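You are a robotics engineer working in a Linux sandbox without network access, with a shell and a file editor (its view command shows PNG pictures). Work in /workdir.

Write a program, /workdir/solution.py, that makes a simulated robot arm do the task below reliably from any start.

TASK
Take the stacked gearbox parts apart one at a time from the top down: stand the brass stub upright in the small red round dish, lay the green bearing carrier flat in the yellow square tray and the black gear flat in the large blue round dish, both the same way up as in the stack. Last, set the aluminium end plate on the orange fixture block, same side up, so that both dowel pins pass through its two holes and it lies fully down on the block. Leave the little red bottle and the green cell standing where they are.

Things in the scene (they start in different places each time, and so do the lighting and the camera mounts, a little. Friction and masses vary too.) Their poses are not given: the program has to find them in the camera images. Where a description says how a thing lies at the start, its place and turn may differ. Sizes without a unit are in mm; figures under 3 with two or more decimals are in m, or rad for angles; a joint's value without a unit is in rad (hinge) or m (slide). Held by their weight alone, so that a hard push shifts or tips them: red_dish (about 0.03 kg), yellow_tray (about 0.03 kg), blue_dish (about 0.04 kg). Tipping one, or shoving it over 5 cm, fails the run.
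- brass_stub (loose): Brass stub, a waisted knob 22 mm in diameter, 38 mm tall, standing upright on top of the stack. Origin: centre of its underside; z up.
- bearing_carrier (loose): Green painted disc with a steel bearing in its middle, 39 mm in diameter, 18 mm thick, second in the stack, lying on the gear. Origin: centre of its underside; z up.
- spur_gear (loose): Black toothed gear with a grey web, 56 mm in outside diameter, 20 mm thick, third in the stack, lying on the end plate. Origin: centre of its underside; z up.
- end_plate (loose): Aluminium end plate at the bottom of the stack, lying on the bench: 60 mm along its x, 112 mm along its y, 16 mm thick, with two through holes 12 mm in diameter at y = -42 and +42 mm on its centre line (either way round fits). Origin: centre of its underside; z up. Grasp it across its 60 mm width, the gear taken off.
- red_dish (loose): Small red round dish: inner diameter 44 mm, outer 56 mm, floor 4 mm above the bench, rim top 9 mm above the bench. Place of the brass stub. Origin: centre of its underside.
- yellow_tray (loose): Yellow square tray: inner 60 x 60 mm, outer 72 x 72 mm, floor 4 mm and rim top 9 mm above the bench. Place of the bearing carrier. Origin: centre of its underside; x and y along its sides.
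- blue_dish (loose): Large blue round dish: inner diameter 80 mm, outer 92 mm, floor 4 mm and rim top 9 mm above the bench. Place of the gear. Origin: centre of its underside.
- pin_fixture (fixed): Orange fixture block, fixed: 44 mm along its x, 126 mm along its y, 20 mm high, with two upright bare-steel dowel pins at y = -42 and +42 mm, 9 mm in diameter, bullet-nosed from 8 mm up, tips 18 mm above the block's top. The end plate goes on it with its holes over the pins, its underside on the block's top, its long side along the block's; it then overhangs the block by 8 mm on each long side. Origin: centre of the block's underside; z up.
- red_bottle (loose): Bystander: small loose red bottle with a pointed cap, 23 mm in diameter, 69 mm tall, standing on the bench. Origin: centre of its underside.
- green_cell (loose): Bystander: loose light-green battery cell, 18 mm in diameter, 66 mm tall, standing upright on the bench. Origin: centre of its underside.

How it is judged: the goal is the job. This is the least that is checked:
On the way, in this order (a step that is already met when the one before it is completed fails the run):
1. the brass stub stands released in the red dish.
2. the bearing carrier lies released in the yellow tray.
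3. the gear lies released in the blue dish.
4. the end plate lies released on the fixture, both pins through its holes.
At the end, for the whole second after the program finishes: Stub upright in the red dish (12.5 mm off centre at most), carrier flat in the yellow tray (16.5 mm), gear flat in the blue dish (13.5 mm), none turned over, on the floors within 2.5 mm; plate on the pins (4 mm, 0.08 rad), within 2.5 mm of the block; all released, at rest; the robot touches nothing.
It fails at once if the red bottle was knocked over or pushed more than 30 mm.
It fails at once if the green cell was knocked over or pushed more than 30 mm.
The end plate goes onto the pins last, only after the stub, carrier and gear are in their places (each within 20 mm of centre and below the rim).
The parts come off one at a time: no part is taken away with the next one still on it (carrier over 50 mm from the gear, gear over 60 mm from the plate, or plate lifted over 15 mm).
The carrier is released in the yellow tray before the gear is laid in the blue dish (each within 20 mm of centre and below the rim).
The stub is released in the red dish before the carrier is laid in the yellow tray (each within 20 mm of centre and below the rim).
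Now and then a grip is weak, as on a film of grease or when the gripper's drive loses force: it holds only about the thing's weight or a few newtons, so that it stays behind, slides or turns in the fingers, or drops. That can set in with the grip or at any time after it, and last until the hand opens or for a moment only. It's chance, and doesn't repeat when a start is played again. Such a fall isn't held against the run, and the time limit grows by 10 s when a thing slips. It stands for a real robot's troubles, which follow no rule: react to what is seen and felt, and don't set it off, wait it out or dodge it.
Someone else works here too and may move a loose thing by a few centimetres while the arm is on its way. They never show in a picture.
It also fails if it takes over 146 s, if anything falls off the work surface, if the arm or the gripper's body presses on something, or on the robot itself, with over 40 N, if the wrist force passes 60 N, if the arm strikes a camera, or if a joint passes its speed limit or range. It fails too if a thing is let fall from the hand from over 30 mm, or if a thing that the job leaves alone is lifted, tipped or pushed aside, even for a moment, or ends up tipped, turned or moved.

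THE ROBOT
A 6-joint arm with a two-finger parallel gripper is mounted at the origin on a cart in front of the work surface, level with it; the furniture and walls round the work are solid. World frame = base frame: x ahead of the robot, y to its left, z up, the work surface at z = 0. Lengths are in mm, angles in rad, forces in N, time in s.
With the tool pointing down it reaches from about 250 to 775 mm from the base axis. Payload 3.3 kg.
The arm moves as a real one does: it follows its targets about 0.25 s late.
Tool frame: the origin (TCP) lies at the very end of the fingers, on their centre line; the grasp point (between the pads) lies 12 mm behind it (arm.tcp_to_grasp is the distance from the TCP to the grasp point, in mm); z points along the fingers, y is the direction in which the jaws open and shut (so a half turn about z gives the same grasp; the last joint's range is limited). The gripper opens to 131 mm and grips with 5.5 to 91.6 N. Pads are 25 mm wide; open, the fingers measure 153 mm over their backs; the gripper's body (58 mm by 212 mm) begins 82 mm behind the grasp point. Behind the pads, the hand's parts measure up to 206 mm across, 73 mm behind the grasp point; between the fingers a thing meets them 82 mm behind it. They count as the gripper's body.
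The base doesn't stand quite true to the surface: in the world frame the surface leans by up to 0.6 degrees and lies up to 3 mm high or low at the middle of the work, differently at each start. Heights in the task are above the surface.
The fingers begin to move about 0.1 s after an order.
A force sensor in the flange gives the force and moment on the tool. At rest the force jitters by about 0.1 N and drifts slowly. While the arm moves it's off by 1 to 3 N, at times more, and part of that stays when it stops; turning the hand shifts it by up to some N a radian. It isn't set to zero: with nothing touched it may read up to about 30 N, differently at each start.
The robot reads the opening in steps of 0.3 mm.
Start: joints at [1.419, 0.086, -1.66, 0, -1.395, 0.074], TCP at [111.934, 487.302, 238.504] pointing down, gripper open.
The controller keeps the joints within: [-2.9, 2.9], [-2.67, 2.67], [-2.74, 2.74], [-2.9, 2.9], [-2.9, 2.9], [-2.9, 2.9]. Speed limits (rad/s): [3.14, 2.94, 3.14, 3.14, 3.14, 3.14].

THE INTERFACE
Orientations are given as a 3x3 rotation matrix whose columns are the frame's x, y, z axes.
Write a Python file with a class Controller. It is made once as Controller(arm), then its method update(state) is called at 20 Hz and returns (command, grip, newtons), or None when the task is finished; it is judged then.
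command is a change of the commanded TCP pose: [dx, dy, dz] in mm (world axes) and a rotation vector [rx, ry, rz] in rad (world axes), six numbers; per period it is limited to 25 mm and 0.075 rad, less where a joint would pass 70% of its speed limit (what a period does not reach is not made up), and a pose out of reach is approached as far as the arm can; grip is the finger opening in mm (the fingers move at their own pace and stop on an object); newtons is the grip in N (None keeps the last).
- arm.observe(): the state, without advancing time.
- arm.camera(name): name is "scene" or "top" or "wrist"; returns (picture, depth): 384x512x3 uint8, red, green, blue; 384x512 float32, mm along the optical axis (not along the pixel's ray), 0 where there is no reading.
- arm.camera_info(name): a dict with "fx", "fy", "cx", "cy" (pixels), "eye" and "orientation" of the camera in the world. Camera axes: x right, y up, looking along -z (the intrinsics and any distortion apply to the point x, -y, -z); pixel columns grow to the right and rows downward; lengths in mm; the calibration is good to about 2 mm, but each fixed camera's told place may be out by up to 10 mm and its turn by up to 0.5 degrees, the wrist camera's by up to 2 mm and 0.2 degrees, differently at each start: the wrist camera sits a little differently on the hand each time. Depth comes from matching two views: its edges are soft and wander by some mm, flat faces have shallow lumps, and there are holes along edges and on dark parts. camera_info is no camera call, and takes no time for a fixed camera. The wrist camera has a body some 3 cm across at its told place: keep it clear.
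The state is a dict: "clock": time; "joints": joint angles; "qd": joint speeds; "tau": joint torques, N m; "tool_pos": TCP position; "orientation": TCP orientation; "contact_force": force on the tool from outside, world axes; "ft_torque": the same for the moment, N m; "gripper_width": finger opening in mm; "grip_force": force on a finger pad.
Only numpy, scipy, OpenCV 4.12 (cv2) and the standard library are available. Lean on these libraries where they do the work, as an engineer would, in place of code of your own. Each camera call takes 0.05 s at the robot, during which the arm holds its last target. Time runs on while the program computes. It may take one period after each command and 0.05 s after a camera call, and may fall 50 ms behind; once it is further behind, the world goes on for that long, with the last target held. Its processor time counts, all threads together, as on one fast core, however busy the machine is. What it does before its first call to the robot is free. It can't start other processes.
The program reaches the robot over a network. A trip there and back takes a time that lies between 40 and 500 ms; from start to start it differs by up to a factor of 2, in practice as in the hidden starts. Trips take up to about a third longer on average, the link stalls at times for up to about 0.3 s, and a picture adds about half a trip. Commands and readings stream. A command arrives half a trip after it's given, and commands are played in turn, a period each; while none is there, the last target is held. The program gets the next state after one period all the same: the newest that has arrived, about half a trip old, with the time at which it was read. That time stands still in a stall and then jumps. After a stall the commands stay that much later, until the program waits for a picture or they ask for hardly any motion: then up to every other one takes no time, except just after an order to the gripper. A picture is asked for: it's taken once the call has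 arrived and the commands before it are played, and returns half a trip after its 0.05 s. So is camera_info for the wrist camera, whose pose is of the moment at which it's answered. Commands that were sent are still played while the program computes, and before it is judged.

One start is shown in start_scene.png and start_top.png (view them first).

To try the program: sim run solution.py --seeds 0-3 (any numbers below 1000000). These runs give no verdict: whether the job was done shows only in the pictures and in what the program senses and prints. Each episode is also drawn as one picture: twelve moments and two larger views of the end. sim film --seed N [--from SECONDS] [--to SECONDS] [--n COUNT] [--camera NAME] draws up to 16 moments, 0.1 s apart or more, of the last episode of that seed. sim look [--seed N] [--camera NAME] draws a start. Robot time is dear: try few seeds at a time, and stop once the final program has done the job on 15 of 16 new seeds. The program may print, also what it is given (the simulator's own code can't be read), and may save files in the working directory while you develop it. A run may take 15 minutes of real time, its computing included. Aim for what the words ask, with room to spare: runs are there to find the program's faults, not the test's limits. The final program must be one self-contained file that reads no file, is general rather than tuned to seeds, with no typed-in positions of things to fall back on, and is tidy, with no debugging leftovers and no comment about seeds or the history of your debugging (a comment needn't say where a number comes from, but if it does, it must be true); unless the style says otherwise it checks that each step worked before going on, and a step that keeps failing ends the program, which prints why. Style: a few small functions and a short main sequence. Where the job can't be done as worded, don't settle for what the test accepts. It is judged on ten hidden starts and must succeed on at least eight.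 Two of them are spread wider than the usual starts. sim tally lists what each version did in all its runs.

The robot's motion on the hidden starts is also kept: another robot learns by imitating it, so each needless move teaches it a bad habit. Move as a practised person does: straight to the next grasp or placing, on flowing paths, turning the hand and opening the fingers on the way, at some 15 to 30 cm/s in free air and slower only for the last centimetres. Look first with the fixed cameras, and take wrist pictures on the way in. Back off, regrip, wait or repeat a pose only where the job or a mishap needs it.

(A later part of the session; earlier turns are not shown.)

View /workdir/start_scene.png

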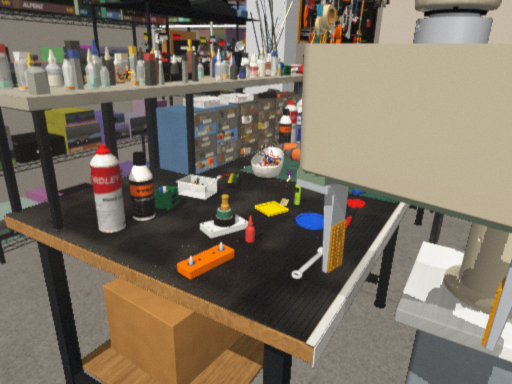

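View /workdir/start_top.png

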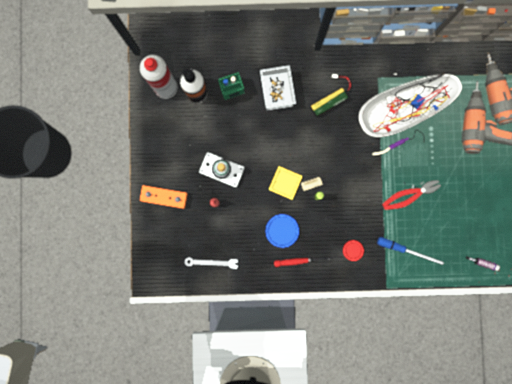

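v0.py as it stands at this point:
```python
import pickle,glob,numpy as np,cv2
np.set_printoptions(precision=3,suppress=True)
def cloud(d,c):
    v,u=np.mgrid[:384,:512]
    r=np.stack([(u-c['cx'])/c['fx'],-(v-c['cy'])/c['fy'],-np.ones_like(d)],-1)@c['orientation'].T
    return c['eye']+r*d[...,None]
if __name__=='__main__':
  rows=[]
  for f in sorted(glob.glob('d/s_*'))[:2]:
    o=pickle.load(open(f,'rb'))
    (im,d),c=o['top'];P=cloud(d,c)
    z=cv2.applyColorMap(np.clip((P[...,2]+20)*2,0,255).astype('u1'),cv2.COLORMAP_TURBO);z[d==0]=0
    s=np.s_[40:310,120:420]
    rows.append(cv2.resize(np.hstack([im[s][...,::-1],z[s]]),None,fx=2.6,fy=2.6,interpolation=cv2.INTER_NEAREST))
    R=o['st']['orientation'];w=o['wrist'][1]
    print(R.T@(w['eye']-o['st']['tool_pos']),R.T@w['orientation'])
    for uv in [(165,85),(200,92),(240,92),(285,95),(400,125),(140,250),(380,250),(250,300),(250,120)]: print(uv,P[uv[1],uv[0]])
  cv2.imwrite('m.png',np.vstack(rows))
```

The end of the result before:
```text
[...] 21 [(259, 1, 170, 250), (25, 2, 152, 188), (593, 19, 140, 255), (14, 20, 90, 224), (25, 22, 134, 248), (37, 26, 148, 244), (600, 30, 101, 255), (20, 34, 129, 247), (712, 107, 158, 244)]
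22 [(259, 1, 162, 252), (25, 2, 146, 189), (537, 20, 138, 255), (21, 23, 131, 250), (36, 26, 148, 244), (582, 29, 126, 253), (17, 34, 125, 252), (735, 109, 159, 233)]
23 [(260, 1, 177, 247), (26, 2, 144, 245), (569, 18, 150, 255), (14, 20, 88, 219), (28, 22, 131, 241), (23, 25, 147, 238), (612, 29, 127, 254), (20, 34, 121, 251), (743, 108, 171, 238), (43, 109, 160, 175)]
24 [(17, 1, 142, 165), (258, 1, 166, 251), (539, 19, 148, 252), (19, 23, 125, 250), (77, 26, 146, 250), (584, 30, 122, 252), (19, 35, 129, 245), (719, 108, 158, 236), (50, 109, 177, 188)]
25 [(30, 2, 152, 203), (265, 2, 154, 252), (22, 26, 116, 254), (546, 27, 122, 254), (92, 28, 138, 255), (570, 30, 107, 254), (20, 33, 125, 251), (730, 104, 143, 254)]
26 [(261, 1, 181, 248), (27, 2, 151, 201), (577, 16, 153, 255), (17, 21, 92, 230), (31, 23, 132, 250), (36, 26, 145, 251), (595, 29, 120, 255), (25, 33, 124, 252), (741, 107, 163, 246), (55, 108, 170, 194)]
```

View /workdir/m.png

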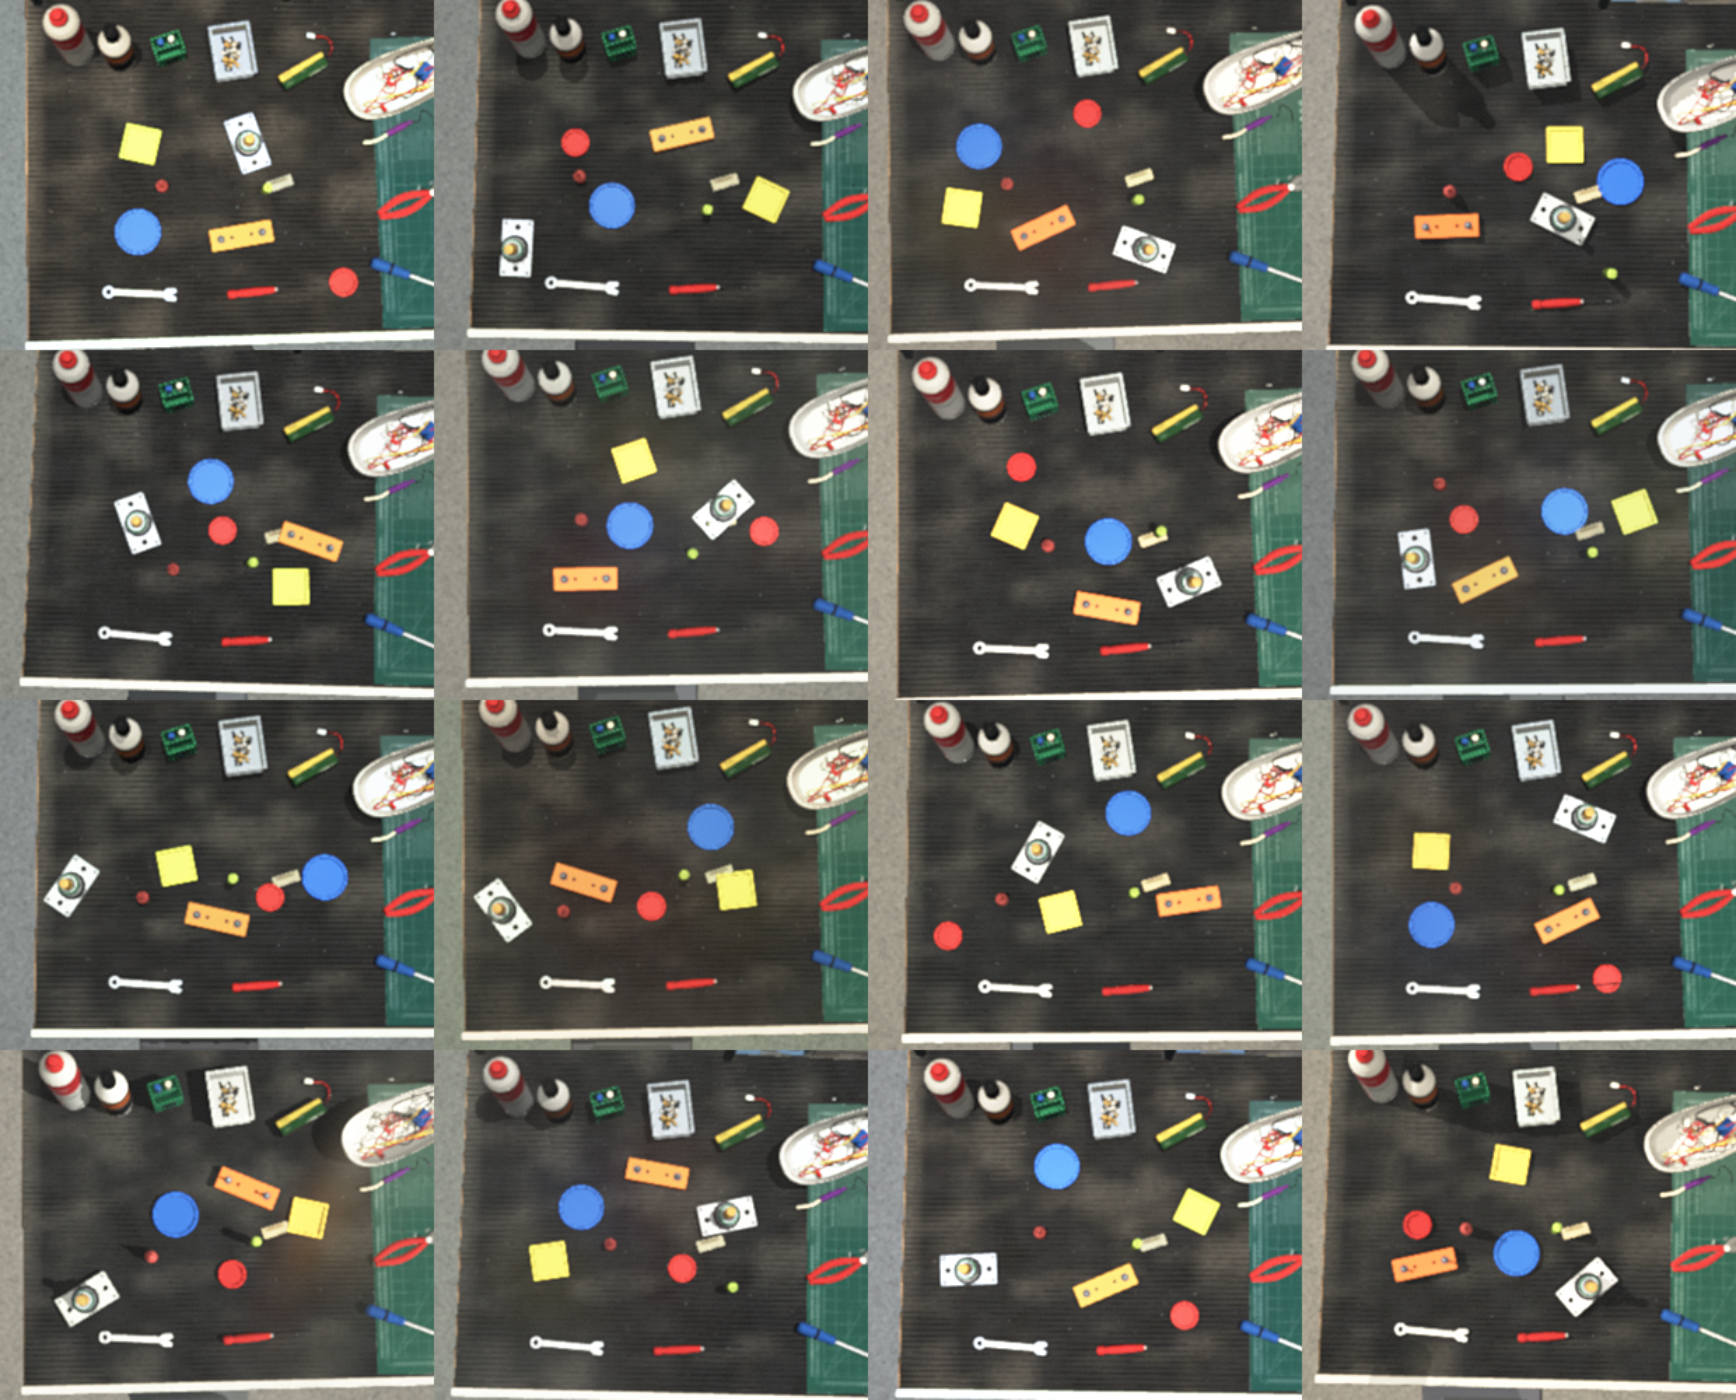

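```bash
cd /workdir; cat > probe1.py <<'E'
import numpy as np, pickle, time, cv2
from scipy.spatial.transform import Rotation as Rot
def down(y): 
    c,s=np.cos(y),np.sin(y); return np.array([[c,s,0],[s,-c,0],[0,0,-1.]])
def rectify(im,c,z,x0,y0,nx,ny,res):
    K=np.array([[c['fx'],0,c['cx']],[0,c['fy'],c['cy']],[0,0,1]])@np.diag([1,-1,-1])@c['orientation'].T
    H=K@np.column_stack([[res,0,0],[0,res,0],np.array([x0,y0,z])-c['eye']])
    return cv2.warpPerspective(im,H,(nx,ny),flags=cv2.INTER_LINEAR|cv2.WARP_INVERSE_MAP)
def find(im,c):
    r=rectify(im,c,10,250,-380,240,380,2);h=cv2.cvtColor(r,cv2.COLOR_RGB2HSV).astype(int);H,S,V=h[...,0],h[...,1],h[...,2]
    col=(S>70)&(V>130);out={}
    for n,m,sz in [('red',col&((H<7)|(H>172)),(56,56)),('blue',col&(H>95)&(H<120),(92,92)),('yel',col&(H>24)&(H<38),(72,72)),('fix',col&(H>8)&(H<30),(44,126)),('plate',(S<50)&(V>170),(60,112))]:
        m=cv2.morphologyEx(m.astype('u1'),cv2.MORPH_OPEN,np.ones((5,5)))
        if n=='plate': m=cv2.morphologyEx(m,cv2.MORPH_CLOSE,np.ones((25,25)))
        cs=[cv2.minAreaRect(k) for k in cv2.findContours(m,0,2)[0]]
        b=min(cs,key=lambda b:np.abs(np.sort(b[1])*2-sz).sum())
        out[n]=(np.array(b[0])*2+[250,-380],np.radians(b[2])+(np.pi/2 if b[1][1]>b[1][0] else 0))
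    return out
class Controller:
    def __init__(s, arm):
        s.arm=arm; s.st=arm.observe(); s.p=s.st['tool_pos'].copy(); s.R=s.st['orientation'].copy(); s.g=131; s.log=[]; s.pics=[]; s.gen=s.main()
    def update(s,st):
        s.st=st; s.log.append((st,s.p.copy(),s.g))
        c=next(s.gen,None)
        if c is None:
            pickle.dump((s.log,s.pics),open('d/p_%d.pkl'%time.time_ns(),'wb')); return None
        return c,s.g,20
    def go(s,p,yaw,v=250):
        p=np.array(p,float);p0=s.p.copy();rv=Rot.from_matrix(down(yaw)@s.R.T).as_rotvec()
        n=int(20*max(1.5*np.linalg.norm(p-p0)/v,1.5*np.linalg.norm(rv)/1.0,.4))+1;a=0
        for i in range(1,n+1):
            t=i/n;b=t*t*(3-2*t);d=(p-p0)*(b-a);s.p=s.p+d;yield [*d,*(rv*(b-a))];a=b
        s.R=down(yaw)
    def wait(s,n):
        for i in range(n): yield [0]*6
    def pic(s,tag,cam='wrist'):
        yield from s.wait(10)
        s.pics.append((tag,s.arm.camera(cam),s.arm.camera_info(cam),s.arm.observe()))
    def main(s):
        im,d=s.arm.camera('top');c=s.arm.camera_info('top');s.pics.append(('top',(im,d),c,s.st));f=find(im,c);print(f)
        def yw(n):
            p,a=f[n];az=np.arctan2(p[1],p[0]);return az+(a-az+np.pi/2)%np.pi-np.pi/2
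        p=f['plate'][0];y=yw('plate')
        for z in (170,125,100):
            yield from s.go([*p,z],y);yield from s.pic('stack')
        yield from s.pic('top2','top');yield from s.pic('scene2','scene')
        yield from s.go([*p,125],y+1.5*(-1 if y>0 else 1));yield from s.pic('stack')
        for n in ('red','yel','blue','fix'):
            p=f[n][0];y=yw(n) if n=='fix' else 0
            s.g=30
            yield from s.go([*p,110],y);yield from s.pic(n)
        yield from s.go([*p,60],y);yield from s.pic(n)
        s.g=5
        yield from s.go([*p,30],y);yield from s.pic(n)
        f0=s.st['contact_force'][2]
        for i in range(200):
            if s.st['contact_force'][2]-f0>6: break
            s.p[2]-=.15;yield [0,0,-.15,0,0,0]
        yield from s.wait(15)
        print('touch',s.st['tool_pos'],s.p,s.st['contact_force'][2]-f0)
        yield from s.go([*p,60],y)
E
sim run probe1.py --seeds 0-2
```

```text
seed 0: ran (31.77 s)
  peaks (forces smoothed over 0.04 s; joint_speed as a share of its limit): {'wrist_N': 10.41, 'joint_speed': 0.37}
  printed:
    {'red': (array([495., -93.]), np.float64(1.5707963267948966)), 'blue': (array([ 596., -258.]), np.float64(1.5707963267948966)), 'yel': (array([445.44955444, 211.83483887]), np.float64(2.6476513059438074)), 'fix': (array([695.7512207 , -76.23580933]), np.float64(1.4852910126240495)), 'plate': (array([580.54144287,  35.52682495]), np.float64(2.930499320313534))}
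    touch [695.83995858 -76.02051611  22.52144201] [695.7512207  -76.23580933  20.55      ] 9.10004662522913
seed 1: ran (29.35 s)
  peaks (forces smoothed over 0.04 s; joint_speed as a share of its limit): {'wrist_N': 13.57, 'joint_speed': 0.4}
  printed:
    {'red': (array([548.5       ,  45.50003052]), np.float64(2.356194490192345)), 'blue': (array([ 510., -238.]), np.float64(1.5707963267948966)), 'yel': (array([ 652.8258667 , -231.64697266]), np.float64(1.6107750144829476)), 'fix': (array([697.88241577,  22.52941895]), np.float64(1.3258177307567967)), 'plate': (array([518.20001221, 284.40002441]), np.float64(0.15660187822468627))}
    touch [698.02062574  22.67324459  18.65186011] [697.88241577  22.52941895  16.65      ] 12.891502342889172
seed 2: ran (29.88 s)
  peaks (forces smoothed over 0.04 s; joint_speed as a share of its limit): {'wrist_N': 19.46, 'joint_speed': 0.36}; upsets: ['red_dish was moved 19 mm at 5.2 s']
  printed:
    {'red': (array([619., -70.]), np.float64(3.141592653589793)), 'blue': (array([530., 162.]), np.float64(0.7853981633974483)), 'yel': (array([ 590.13699341, -247.30134583]), np.float64(1.212025651067673)), 'fix': (array([426.79998779,  56.39996338]), np.float64(1.2490458539067009)), 'plate': (array([589.38461304,  44.9230957 ]), np.float64(0.5880025994509304))}
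    touch [426.86468173  56.68794995  19.78120063] [426.79998779  56.39996338  18.3       ] 18.99442330886894
seed 0 drawn, picture: /workdir/pics/film_7_0.png
seed 1 drawn, picture: /workdir/pics/film_7_1.png
seed 2 drawn, picture: /workdir/pics/film_7_2.png
3 run
```

```bash
cd /workdir; cat > v1.py <<'E'
from v0 import *
F=sorted(glob.glob('d/p_*'))
for j,f in enumerate(F):
    log,pics=pickle.load(open(f,'rb'));T=[];Z=[]
    for tag,(im,d),c,st in pics[1:]:
        P=cloud(d,c);z=cv2.applyColorMap(np.clip((P[...,2]+20)*2,0,255).astype('u1'),cv2.COLORMAP_TURBO);z[d==0]=0
        T.append(im[...,::-1]);Z.append(z)
        g=(d>0)&(abs(P[...,2])<12)&(im.max(2)<110)
        A=np.c_[P[g][:,:2]-st['tool_pos'][:2],np.ones(g.sum())];w=np.ones(len(A),bool)
        for _ in range(4):
            k=np.linalg.lstsq(A[w],P[g][w,2],rcond=None)[0];e=P[g][:,2]-A@k;w=abs(e)<2.5*e[w].std()
        print(tag,st['tool_pos'],k*[1000,1000,1],e[w].std())
    cv2.imwrite(f'm{j}.png',np.vstack([np.hstack(T[k:k+4]) for k in (0,4,8)]))
    cv2.imwrite(f'z{j}.png',np.vstack([np.hstack(Z[k:k+4]) for k in (0,4,8)]))
log,pics=pickle.load(open(F[0],'rb'))
for st,p,g in log[:100:3]+log[-55:-10]: print(round(st['clock'],2),p,st['tool_pos']-p,st['contact_force'],st['gripper_width'],st['grip_force'])
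E
python3 v1.py
```

View /workdir/m0.png

View /workdir/z0.png

```text
stack [589.384  45.205 170.533] [ 0.298  4.439 -1.759] 0.7740378766858248
stack [589.618  45.06  125.929] [ 0.055  4.53  -2.071] 0.7405984962728587
stack [589.532  45.196 100.681] [-0.126  4.463 -1.698] 0.7202606735780197
top2 [589.45   45.184 100.427] [2.36  5.085 6.792] 3.1905801841313206
scene2 [589.444  45.188 100.419] [ 2.413 -1.134 -9.536] 1.4712857077898966
stack [589.403  44.824 125.11 ] [-0.473  4.109 -1.187] 0.7351500716104066
red [618.83  -69.72  110.768] [-1.003  4.724 -2.745] 0.7241047939590185
yel [ 590.409 -246.535  110.489] [-1.072  4.704 -3.525] 0.7262650588431546
blue [530.16  162.167 110.409] [ 0.226  3.68  -0.727] 0.7314724454543967
fix [426.902  56.595 110.44 ] [ 2.152  5.228 -1.675] 0.726472745950858
fix [427.103  56.654  60.946] [ 1.331  5.348 -2.105] 0.698855409558605
fix [426.985  56.725  30.726] [ 1.649  5.209 -1.749] 0.67946003303986
stack [518.655 285.125 170.538] [-9.9   -2.659 -0.528] 0.7766217718488044
stack [518.393 284.681 125.872] [-10.531  -2.447  -0.95 ] 0.7376428035649502
stack [518.347 284.653 100.666] [-10.389  -2.466  -0.665] 0.7246704205920103
top2 [518.283 284.608 100.433] [-10.197   2.585   6.107] 3.4014258466352016
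scene2 [518.279 284.609 100.431] [-3.235  0.429 -8.672] 1.753358725415626
stack [518.3   284.446 125.148] [-7.202 -2.489 -0.076] 0.7413925317636318
red [548.953  45.788 111.784] [-11.895  -0.489  -1.084] 0.7323897643986288
yel [ 652.881 -231.083  110.575] [-11.653  -0.44   -1.348] 0.731251288696503
blue [ 510.403 -237.733  110.206] [-11.266  -0.469   0.069] 0.7290544671533995
fix [697.889  22.56  110.555] [-12.712  -2.939  -1.862] 0.7310239726393332
fix [698.102  22.84   60.948] [-12.74   -3.403  -2.369] 0.7002588551945549
fix [698.047  22.828  30.731] [-12.804  -2.953  -2.1  ] 0.6846751607392982
stack [580.535  35.885 170.519] [-2.032  7.247  2.528] 0.7665791528133342
stack [580.754  35.74  125.891] [-2.223  7.279  2.171] 0.7263246035970218
stack [580.697  35.732 100.676] [-2.281  7.424  2.486] 0.7137351558432549
top2 [580.619  35.727 100.437] [-2.328  2.244  7.966] 2.75840233923708
scene2 [580.614  35.723 100.43 ] [-5.01   9.871  0.413] 1.989195917987873
stack [580.624  35.31  125.195] [-5.856  4.481  3.022] 0.7265269174489203
red [495.116 -92.47  110.456] [-2.82   7.758  1.946] 0.7203317529835042
yel [445.628 211.754 110.443] [-0.566  6.609  3.777] 0.7264554415665727
blue [ 595.955 -257.784  110.555] [-3.65   7.775  1.03 ] 0.7269874864627441
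fix [695.765 -75.906 110.422] [1.96  3.947 2.069] 0.7206841637119918
fix [695.989 -76.011  60.987] [1.721 4.18  1.542] 0.693317127694181
fix [695.93  -76.026  30.759] [1.795 4.105 1.875] 0.6738455561985314
0.0 [111.86  487.084 238.073] [0. 0. 0.] [ -0.467  -4.228 -16.977] 131.10399999999998 0.0
0.27 [113.874 485.219 237.786] [-2.012  1.864  0.287] [ -0.367  -4.268 -16.891] 131.10399999999998 0.0
0.42 [119.705 479.82  236.954] [-7.846  7.265  1.119] [ -0.236  -4.194 -17.046] 131.10399999999998 0.0
0.57 [129.041 471.175 235.624] [-14.911  14.862   2.98 ] [ -0.915  -3.767 -16.691] 131.10399999999998 0.0
0.72 [141.567 459.577 233.838] [-21.251  19.955   3.758] [ -0.741  -4.06  -16.839] 131.10399999999998 0.0
0.87 [156.97  445.315 231.642] [-27.062  25.368   4.474] [ -0.768  -4.583 -16.921] 131.10399999999998 0.0
1.02 [174.935 428.68  229.081] [-32.448  30.59    5.277] [ -0.392  -4.3   -16.289] 131.10399999999998 0.0
1.17 [195.149 409.963 226.2  ] [-37.327  35.294   5.966] [ -1.213  -4.521 -16.523] 131.10399999999998 0.0
1.32 [217.299 389.454 223.042] [-41.635  39.455   6.6  ] [ -1.507  -5.016 -17.064] 131.10399999999998 0.0
1.47 [241.069 367.443 219.654] [-45.383  43.065   7.182] [ -0.421  -4.182 -17.673] 131.10399999999998 0.0
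1.62 [266.148 344.222 216.079] [-48.51   46.09    7.669] [ -0.506  -4.034 -17.769] 131.10399999999998 0.0
1.77 [292.219 320.081 212.362] [-51.012  48.525   8.052] [ -0.701  -4.54  -17.638] 131.10399999999998 0.0
1.92 [318.971 295.311 208.548] [-52.894  50.37    8.346] [ -1.399  -4.493 -16.128] 131.10399999999998 0.0
2.07 [346.089 270.201 204.683] [-54.167  51.615   8.576] [ -0.424  -4.897 -17.879] 131.10399999999998 0.0
2.22 [373.259 245.043 200.809] [-54.617  52.458  10.683] [ -0.847  -3.792 -16.771] 131.10399999999998 0.0
2.37 [400.168 220.127 196.973] [-55.944  51.24    9.619] [ -1.305  -4.054 -17.044] 131.10399999999998 0.0
2.52 [426.502 195.744 193.22 ] [-56.312  50.005   8.414] [ -1.031  -4.586 -17.014] 131.10399999999998 0.0
2.67 [451.946 172.184 189.592] [-55.03   49.025   8.526] [ -2.002  -4.592 -17.44 ] 131.10399999999998 0.0
2.82 [476.187 149.737 186.137] [-53.241  47.266   8.366] [ -2.039  -5.357 -17.816] 131.10399999999998 0.0
2.97 [498.912 128.696 182.897] [-50.762  44.864   8.116] [ -0.959  -5.287 -16.427] 131.10399999999998 0.0
3.12 [519.806 109.349 179.919] [-47.605  41.807   7.763] [ -0.747  -4.418 -16.86 ] 131.10399999999998 0.0
3.27 [538.556  91.988 177.246] [-43.771  38.107   7.295] [ -1.263  -5.171 -16.928] 131.10399999999998 0.0
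3.42 [554.848  76.902 174.923] [-39.252  33.776   6.704] [ -1.095  -5.178 -17.196] 131.10399999999998 0.0
3.57 [568.367  64.384 172.996] [-32.489  29.409   5.985] [ -1.203  -4.4   -16.741] 131.10399999999998 0.0
3.72 [578.801  54.723 171.509] [-24.899  24.44    4.504] [ -1.526  -5.562 -16.969] 131.10399999999998 0.0
3.87 [585.836  48.209 170.506] [-18.246  18.424   3.214] [ -1.039  -5.294 -16.551] 131.10399999999998 0.0
4.02 [589.157  45.134 170.032] [-11.542  11.667   2.153] [ -1.215  -5.181 -17.834] 131.10399999999998 0.0
4.17 [589.385  44.923 170.   ] [-4.95   5.22   1.157] [ -2.131  -5.07  -17.067] 131.10399999999998 0.0
4.32 [589.385  44.923 170.   ] [-1.616  1.897  0.65 ] [ -0.893  -4.663 -16.824] 131.10399999999998 0.0
4.47 [589.385  44.923 170.   ] [-0.533  0.805  0.622] [ -0.724  -4.35  -16.772] 131.10399999999998 0.0
4.83 [589.385  44.923 168.457] [0.024 0.251 2.054] [ -0.412  -4.476 -16.437] 131.10399999999998 0.0
4.98 [589.385  44.923 151.235] [ 0.034  0.176 19.158] [ -0.721  -4.709 -16.978] 131.10399999999998 0.0
5.13 [589.385  44.923 130.679] [ 1.136  0.302 36.86 ] [ -1.255  -5.295 -15.593] 131.10399999999998 0.0
5.28 [589.385  44.923 125.   ] [ 1.167  0.299 26.31 ] [ -1.2    -4.907 -16.391] 131.10399999999998 0.0
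25.82 [426.8  56.4  22.8] [0.051 0.29  1.341] [ -0.328  -4.617 -16.987] 4.896 0.0
25.87 [426.8   56.4   22.65] [0.048 0.291 1.338] [ -0.006  -4.673 -16.677] 4.896 0.0
25.92 [426.8  56.4  22.5] [0.049 0.287 1.338] [ -0.033  -4.905 -16.527] 4.896 0.0
25.97 [426.8   56.4   22.35] [0.046 0.289 1.337] [ -0.623  -4.643 -16.434] 4.896 0.0
26.02 [426.8  56.4  22.2] [0.046 0.289 1.336] [ -0.223  -4.795 -16.166] 4.896 0.0
26.07 [426.8   56.4   22.05] [0.051 0.289 1.341] [ -0.077  -4.529 -16.463] 4.896 0.0
26.12 [426.8  56.4  21.9] [0.045 0.289 1.338] [ -0.205  -4.997 -16.437] 4.896 0.0
26.17 [426.8   56.4   21.75] [0.049 0.29  1.34 ] [  0.035  -5.088 -16.804] 4.896 0.0
26.22 [426.8  56.4  21.6] [0.05  0.289 1.34 ] [ -0.475  -4.816 -16.651] 4.896 0.0
26.27 [426.8   56.4   21.45] [0.05  0.288 1.339] [ -0.541  -4.765 -16.841] 4.896 0.0
26.32 [426.8  56.4  21.3] [0.047 0.289 1.34 ] [ -0.347  -4.92  -16.964] 4.896 0.0
26.37 [426.8   56.4   21.15] [0.049 0.288 1.337] [ -0.666  -4.939 -17.184] 4.896 0.0
26.42 [426.8  56.4  21. ] [0.05  0.289 1.338] [ -0.548  -4.533 -16.655] 4.896 0.0
26.47 [426.8   56.4   20.85] [0.053 0.288 1.344] [ -0.602  -4.766 -16.758] 4.896 0.0
26.52 [426.8  56.4  20.7] [0.045 0.288 1.337] [ -0.533  -4.885 -17.165] 4.896 0.0
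26.57 [426.8   56.4   20.55] [0.049 0.286 1.339] [ -0.716  -5.545 -17.098] 4.896 0.0
26.62 [426.8  56.4  20.4] [0.047 0.288 1.338] [ -0.766  -5.345 -16.98 ] 4.896 0.0
26.67 [426.8   56.4   20.25] [0.046 0.288 1.339] [ -0.677  -5.519 -16.796] 4.896 0.0
26.72 [426.8  56.4  20.1] [0.048 0.289 1.339] [ -0.825  -5.473 -16.816] 4.896 0.0
26.77 [426.8   56.4   19.95] [0.048 0.289 1.34 ] [ -0.802  -5.419 -16.536] 4.896 0.0
26.82 [426.8  56.4  19.8] [0.047 0.287 1.338] [ -1.079  -5.243 -16.587] 4.896 0.0
26.87 [426.8   56.4   19.65] [0.05  0.291 1.341] [ -0.745  -5.313 -16.743] 4.896 0.0
26.92 [426.8  56.4  19.5] [0.049 0.288 1.34 ] [ -0.983  -5.2   -16.521] 4.896 0.0
26.97 [426.8   56.4   19.35] [0.05  0.286 1.339] [ -0.824  -5.153 -16.742] 4.896 0.0
27.02 [426.8  56.4  19.2] [0.048 0.286 1.34 ] [ -0.954  -5.314 -16.97 ] 4.896 0.0
27.07 [426.8   56.4   19.05] [0.052 0.289 1.342] [ -0.93   -5.09  -16.776] 4.896 0.0
27.12 [426.8  56.4  18.9] [0.048 0.288 1.339] [ -0.965  -5.116 -16.699] 4.896 0.0
27.17 [426.8   56.4   18.75] [0.046 0.288 1.338] [ -0.571  -5.232 -16.658] 4.896 0.0
27.22 [426.8  56.4  18.6] [0.053 0.285 1.342] [ -0.661  -4.715 -16.967] 4.896 0.0032779461690068956
27.27 [426.8   56.4   18.45] [0.056 0.288 1.397] [ -1.716  -4.919 -11.926] 4.896 2.386001234726791
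27.32 [426.8  56.4  18.3] [0.057 0.285 1.534] [-1.723 -4.784 -9.218] 4.896 3.670159357210423
27.37 [426.8  56.4  18.3] [0.052 0.284 1.527] [-2.17  -4.448 -8.191] 4.896 4.085062026363175
27.42 [426.8  56.4  18.3] [0.059 0.285 1.513] [-3.729 -4.723 -5.229] 4.896 5.815701579740562
27.47 [426.8  56.4  18.3] [0.059 0.284 1.503] [-3.577 -5.011 -2.64 ] 4.896 6.91384023615683
27.52 [426.8  56.4  18.3] [0.059 0.284 1.497] [-3.586 -4.623 -1.418] 4.896 7.655844947330479
27.57 [426.8  56.4  18.3] [0.056 0.284 1.49 ] [-3.862 -4.967 -0.471] 4.896 8.127291385144417
27.62 [426.8  56.4  18.3] [0.063 0.287 1.484] [-4.898 -4.691  1.252] 4.896 8.909571632344111
27.67 [426.8  56.4  18.3] [0.064 0.287 1.484] [-4.751 -4.678  1.51 ] 4.896 9.022849781178763
27.72 [426.8  56.4  18.3] [0.067 0.288 1.484] [-4.981 -4.683  1.989] 4.896 9.171571297164292
27.77 [426.8  56.4  18.3] [0.061 0.288 1.481] [-5.211 -5.002  1.797] 4.896 9.293083517025025
27.82 [426.8  56.4  18.3] [0.062 0.287 1.482] [-4.71  -4.682  2.089] 4.896 9.349115888120423
27.87 [426.8  56.4  18.3] [0.063 0.286 1.482] [-4.856 -4.623  2.272] 4.896 9.39298949095928
27.92 [426.8  56.4  18.3] [0.062 0.286 1.481] [-5.268 -4.786  2.286] 4.896 9.423915726204086
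27.97 [426.8  56.4  18.3] [0.062 0.285 1.48 ] [-5.017 -4.533  2.568] 4.896 9.44399112695919
28.02 [426.8  56.4  18.3] [0.064 0.287 1.481] [-5.104 -4.562  2.177] 4.896 9.45417529723045
```

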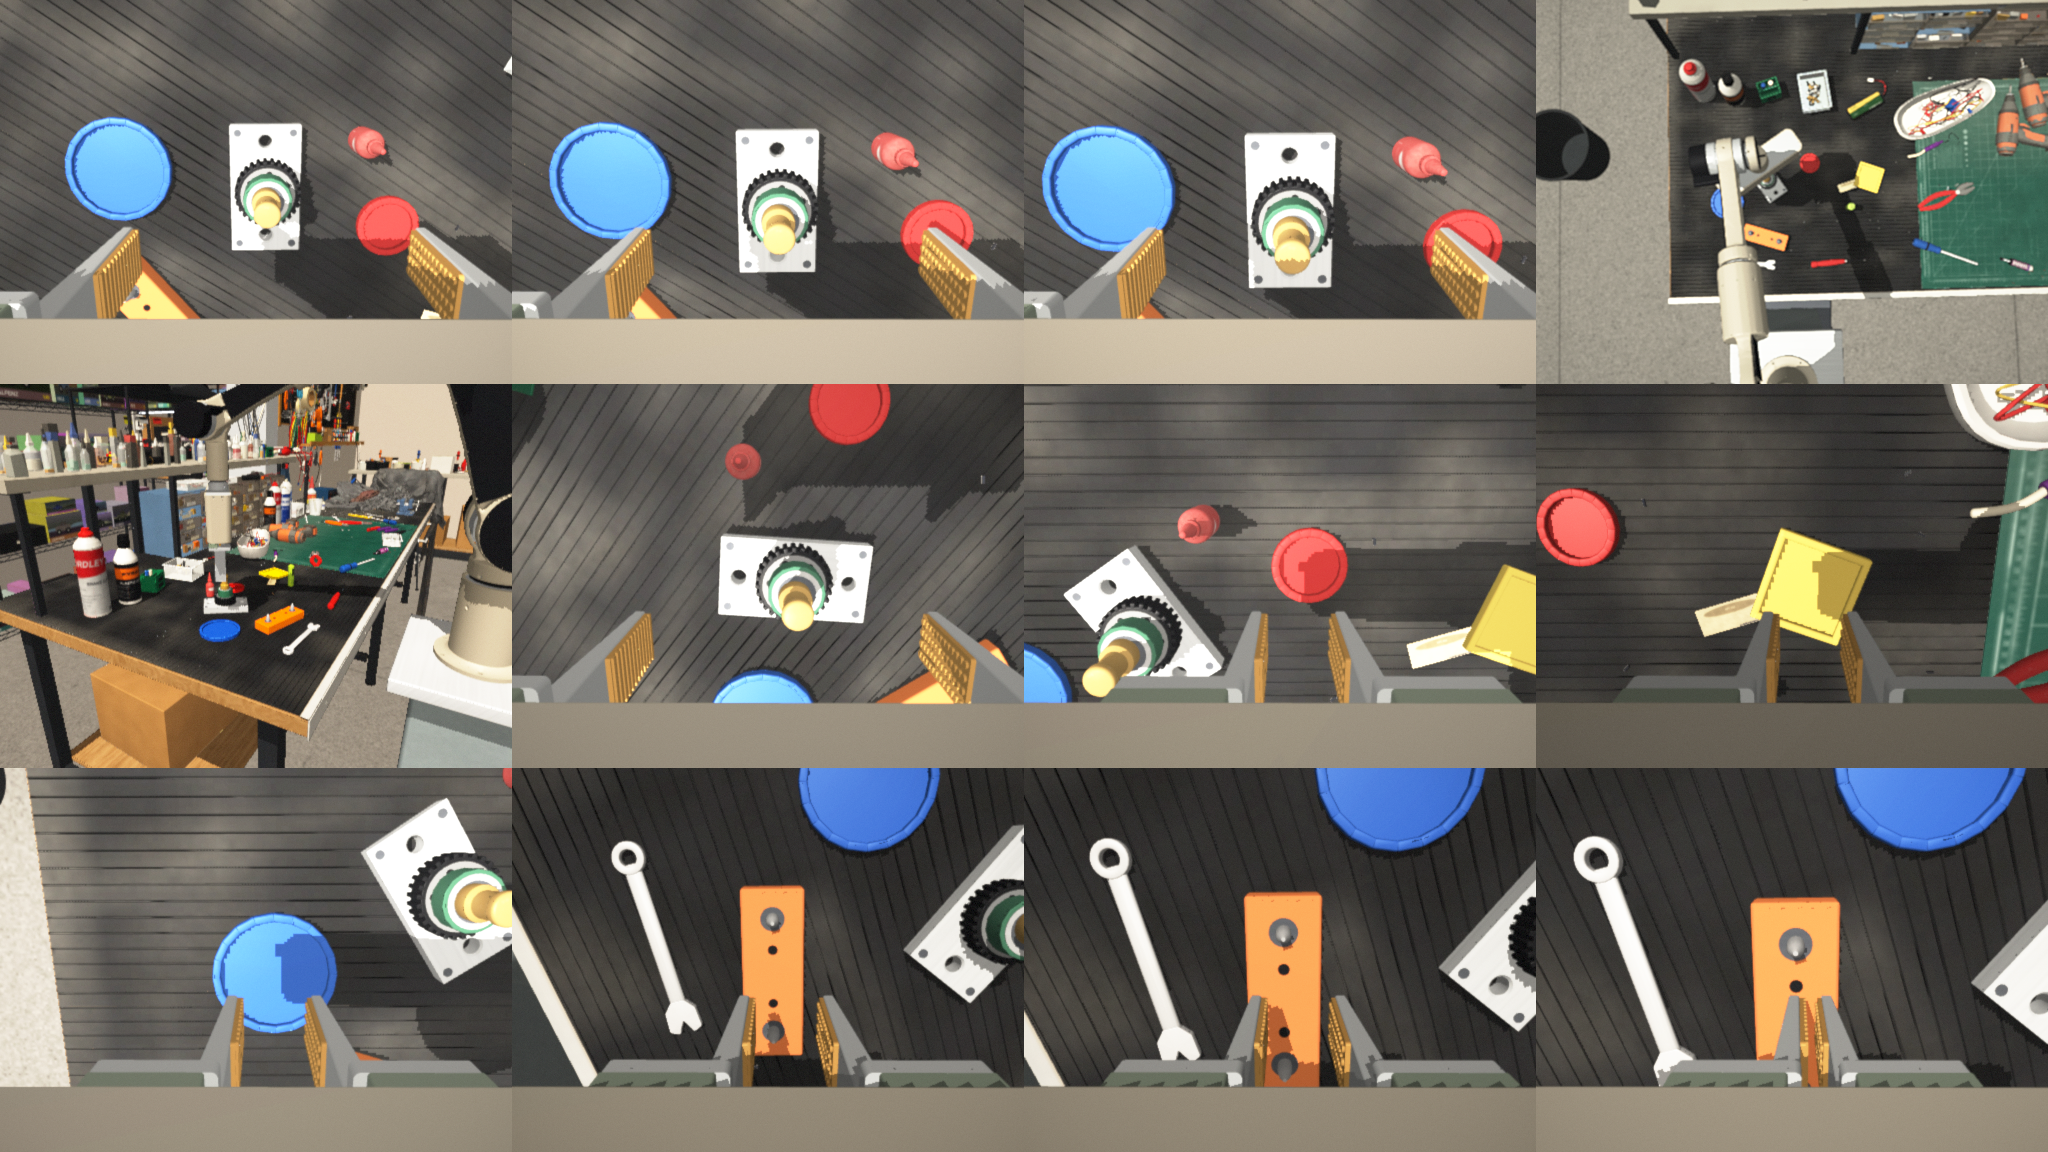

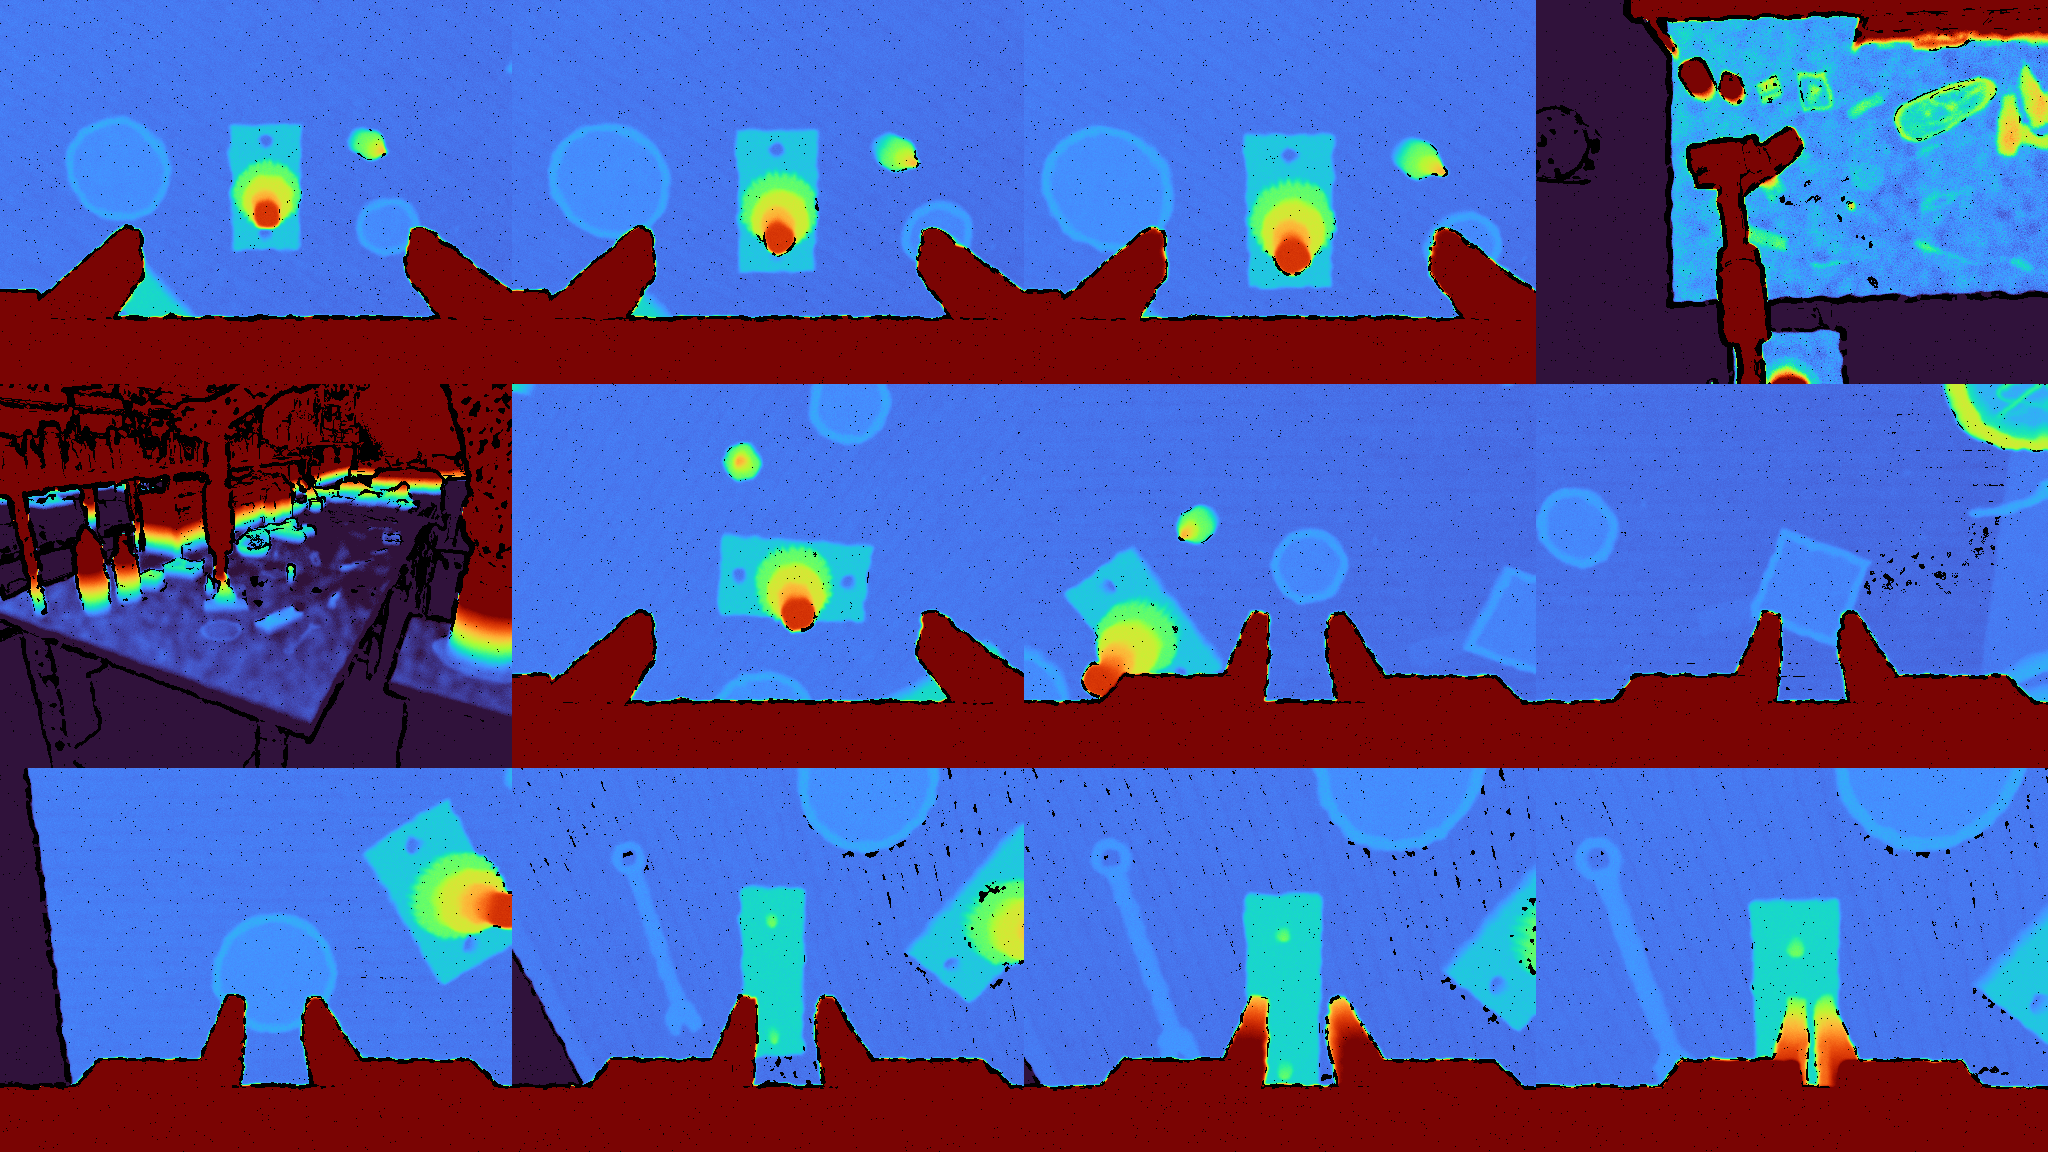

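```bash
cd /workdir; cat > v2.py <<'E'
from v0 import *
import matplotlib
E
python3 v2.py; cat > v2.py <<'E'
from v0 import *
F=sorted(glob.glob('d/p_*'));rows=[]
for j,f in enumerate(F):
    log,pics=pickle.load(open(f,'rb'));T=[]
    for k,s in [(3,np.s_[120:300,180:360]),(6,np.s_[120:300,190:370]),(11,np.s_[110:290,170:350])]:
        T.append(cv2.resize(pics[k][1][0][s][...,::-1],None,fx=3,fy=3,interpolation=cv2.INTER_CUBIC))
    rows.append(np.hstack(T))
cv2.imwrite('m.png',np.vstack(rows))
log,pics=pickle.load(open(F[0],'rb'))
Q=np.vstack([cloud(pics[k][1][1],pics[k][2]).reshape(-1,3) for k in (3,7)])
t=Q[(abs(Q[:,2]-90)<2)&(np.hypot(Q[:,0]-589,Q[:,1]-45)<30)];c=t.mean(0);print(c)
r=np.hypot(*(Q[:,:2]-c[:2]).T);g=(r<40)&(Q[:,2]<100)
im=np.full((1000,400,3),255,'u1');C=np.vstack([pics[k][1][0].reshape(-1,3) for k in (3,7)])
im[:]=(255,200,200)
for a,b,col in zip(r[g],Q[g,2],C[g]): cv2.circle(im,(int(a*10),int(990-b*10)),1,col[::-1].tolist(),-1)
cv2.imwrite('m2.png',im)
E
python3 v2.py
```

View /workdir/m.png

View /workdir/m2.png

```text
[581.959  40.996  90.382]
Traceback (most recent call last):
  File "/workdir/v2.py", line 2, in <module>
    import matplotlib
ModuleNotFoundError: No module named 'matplotlib'
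```

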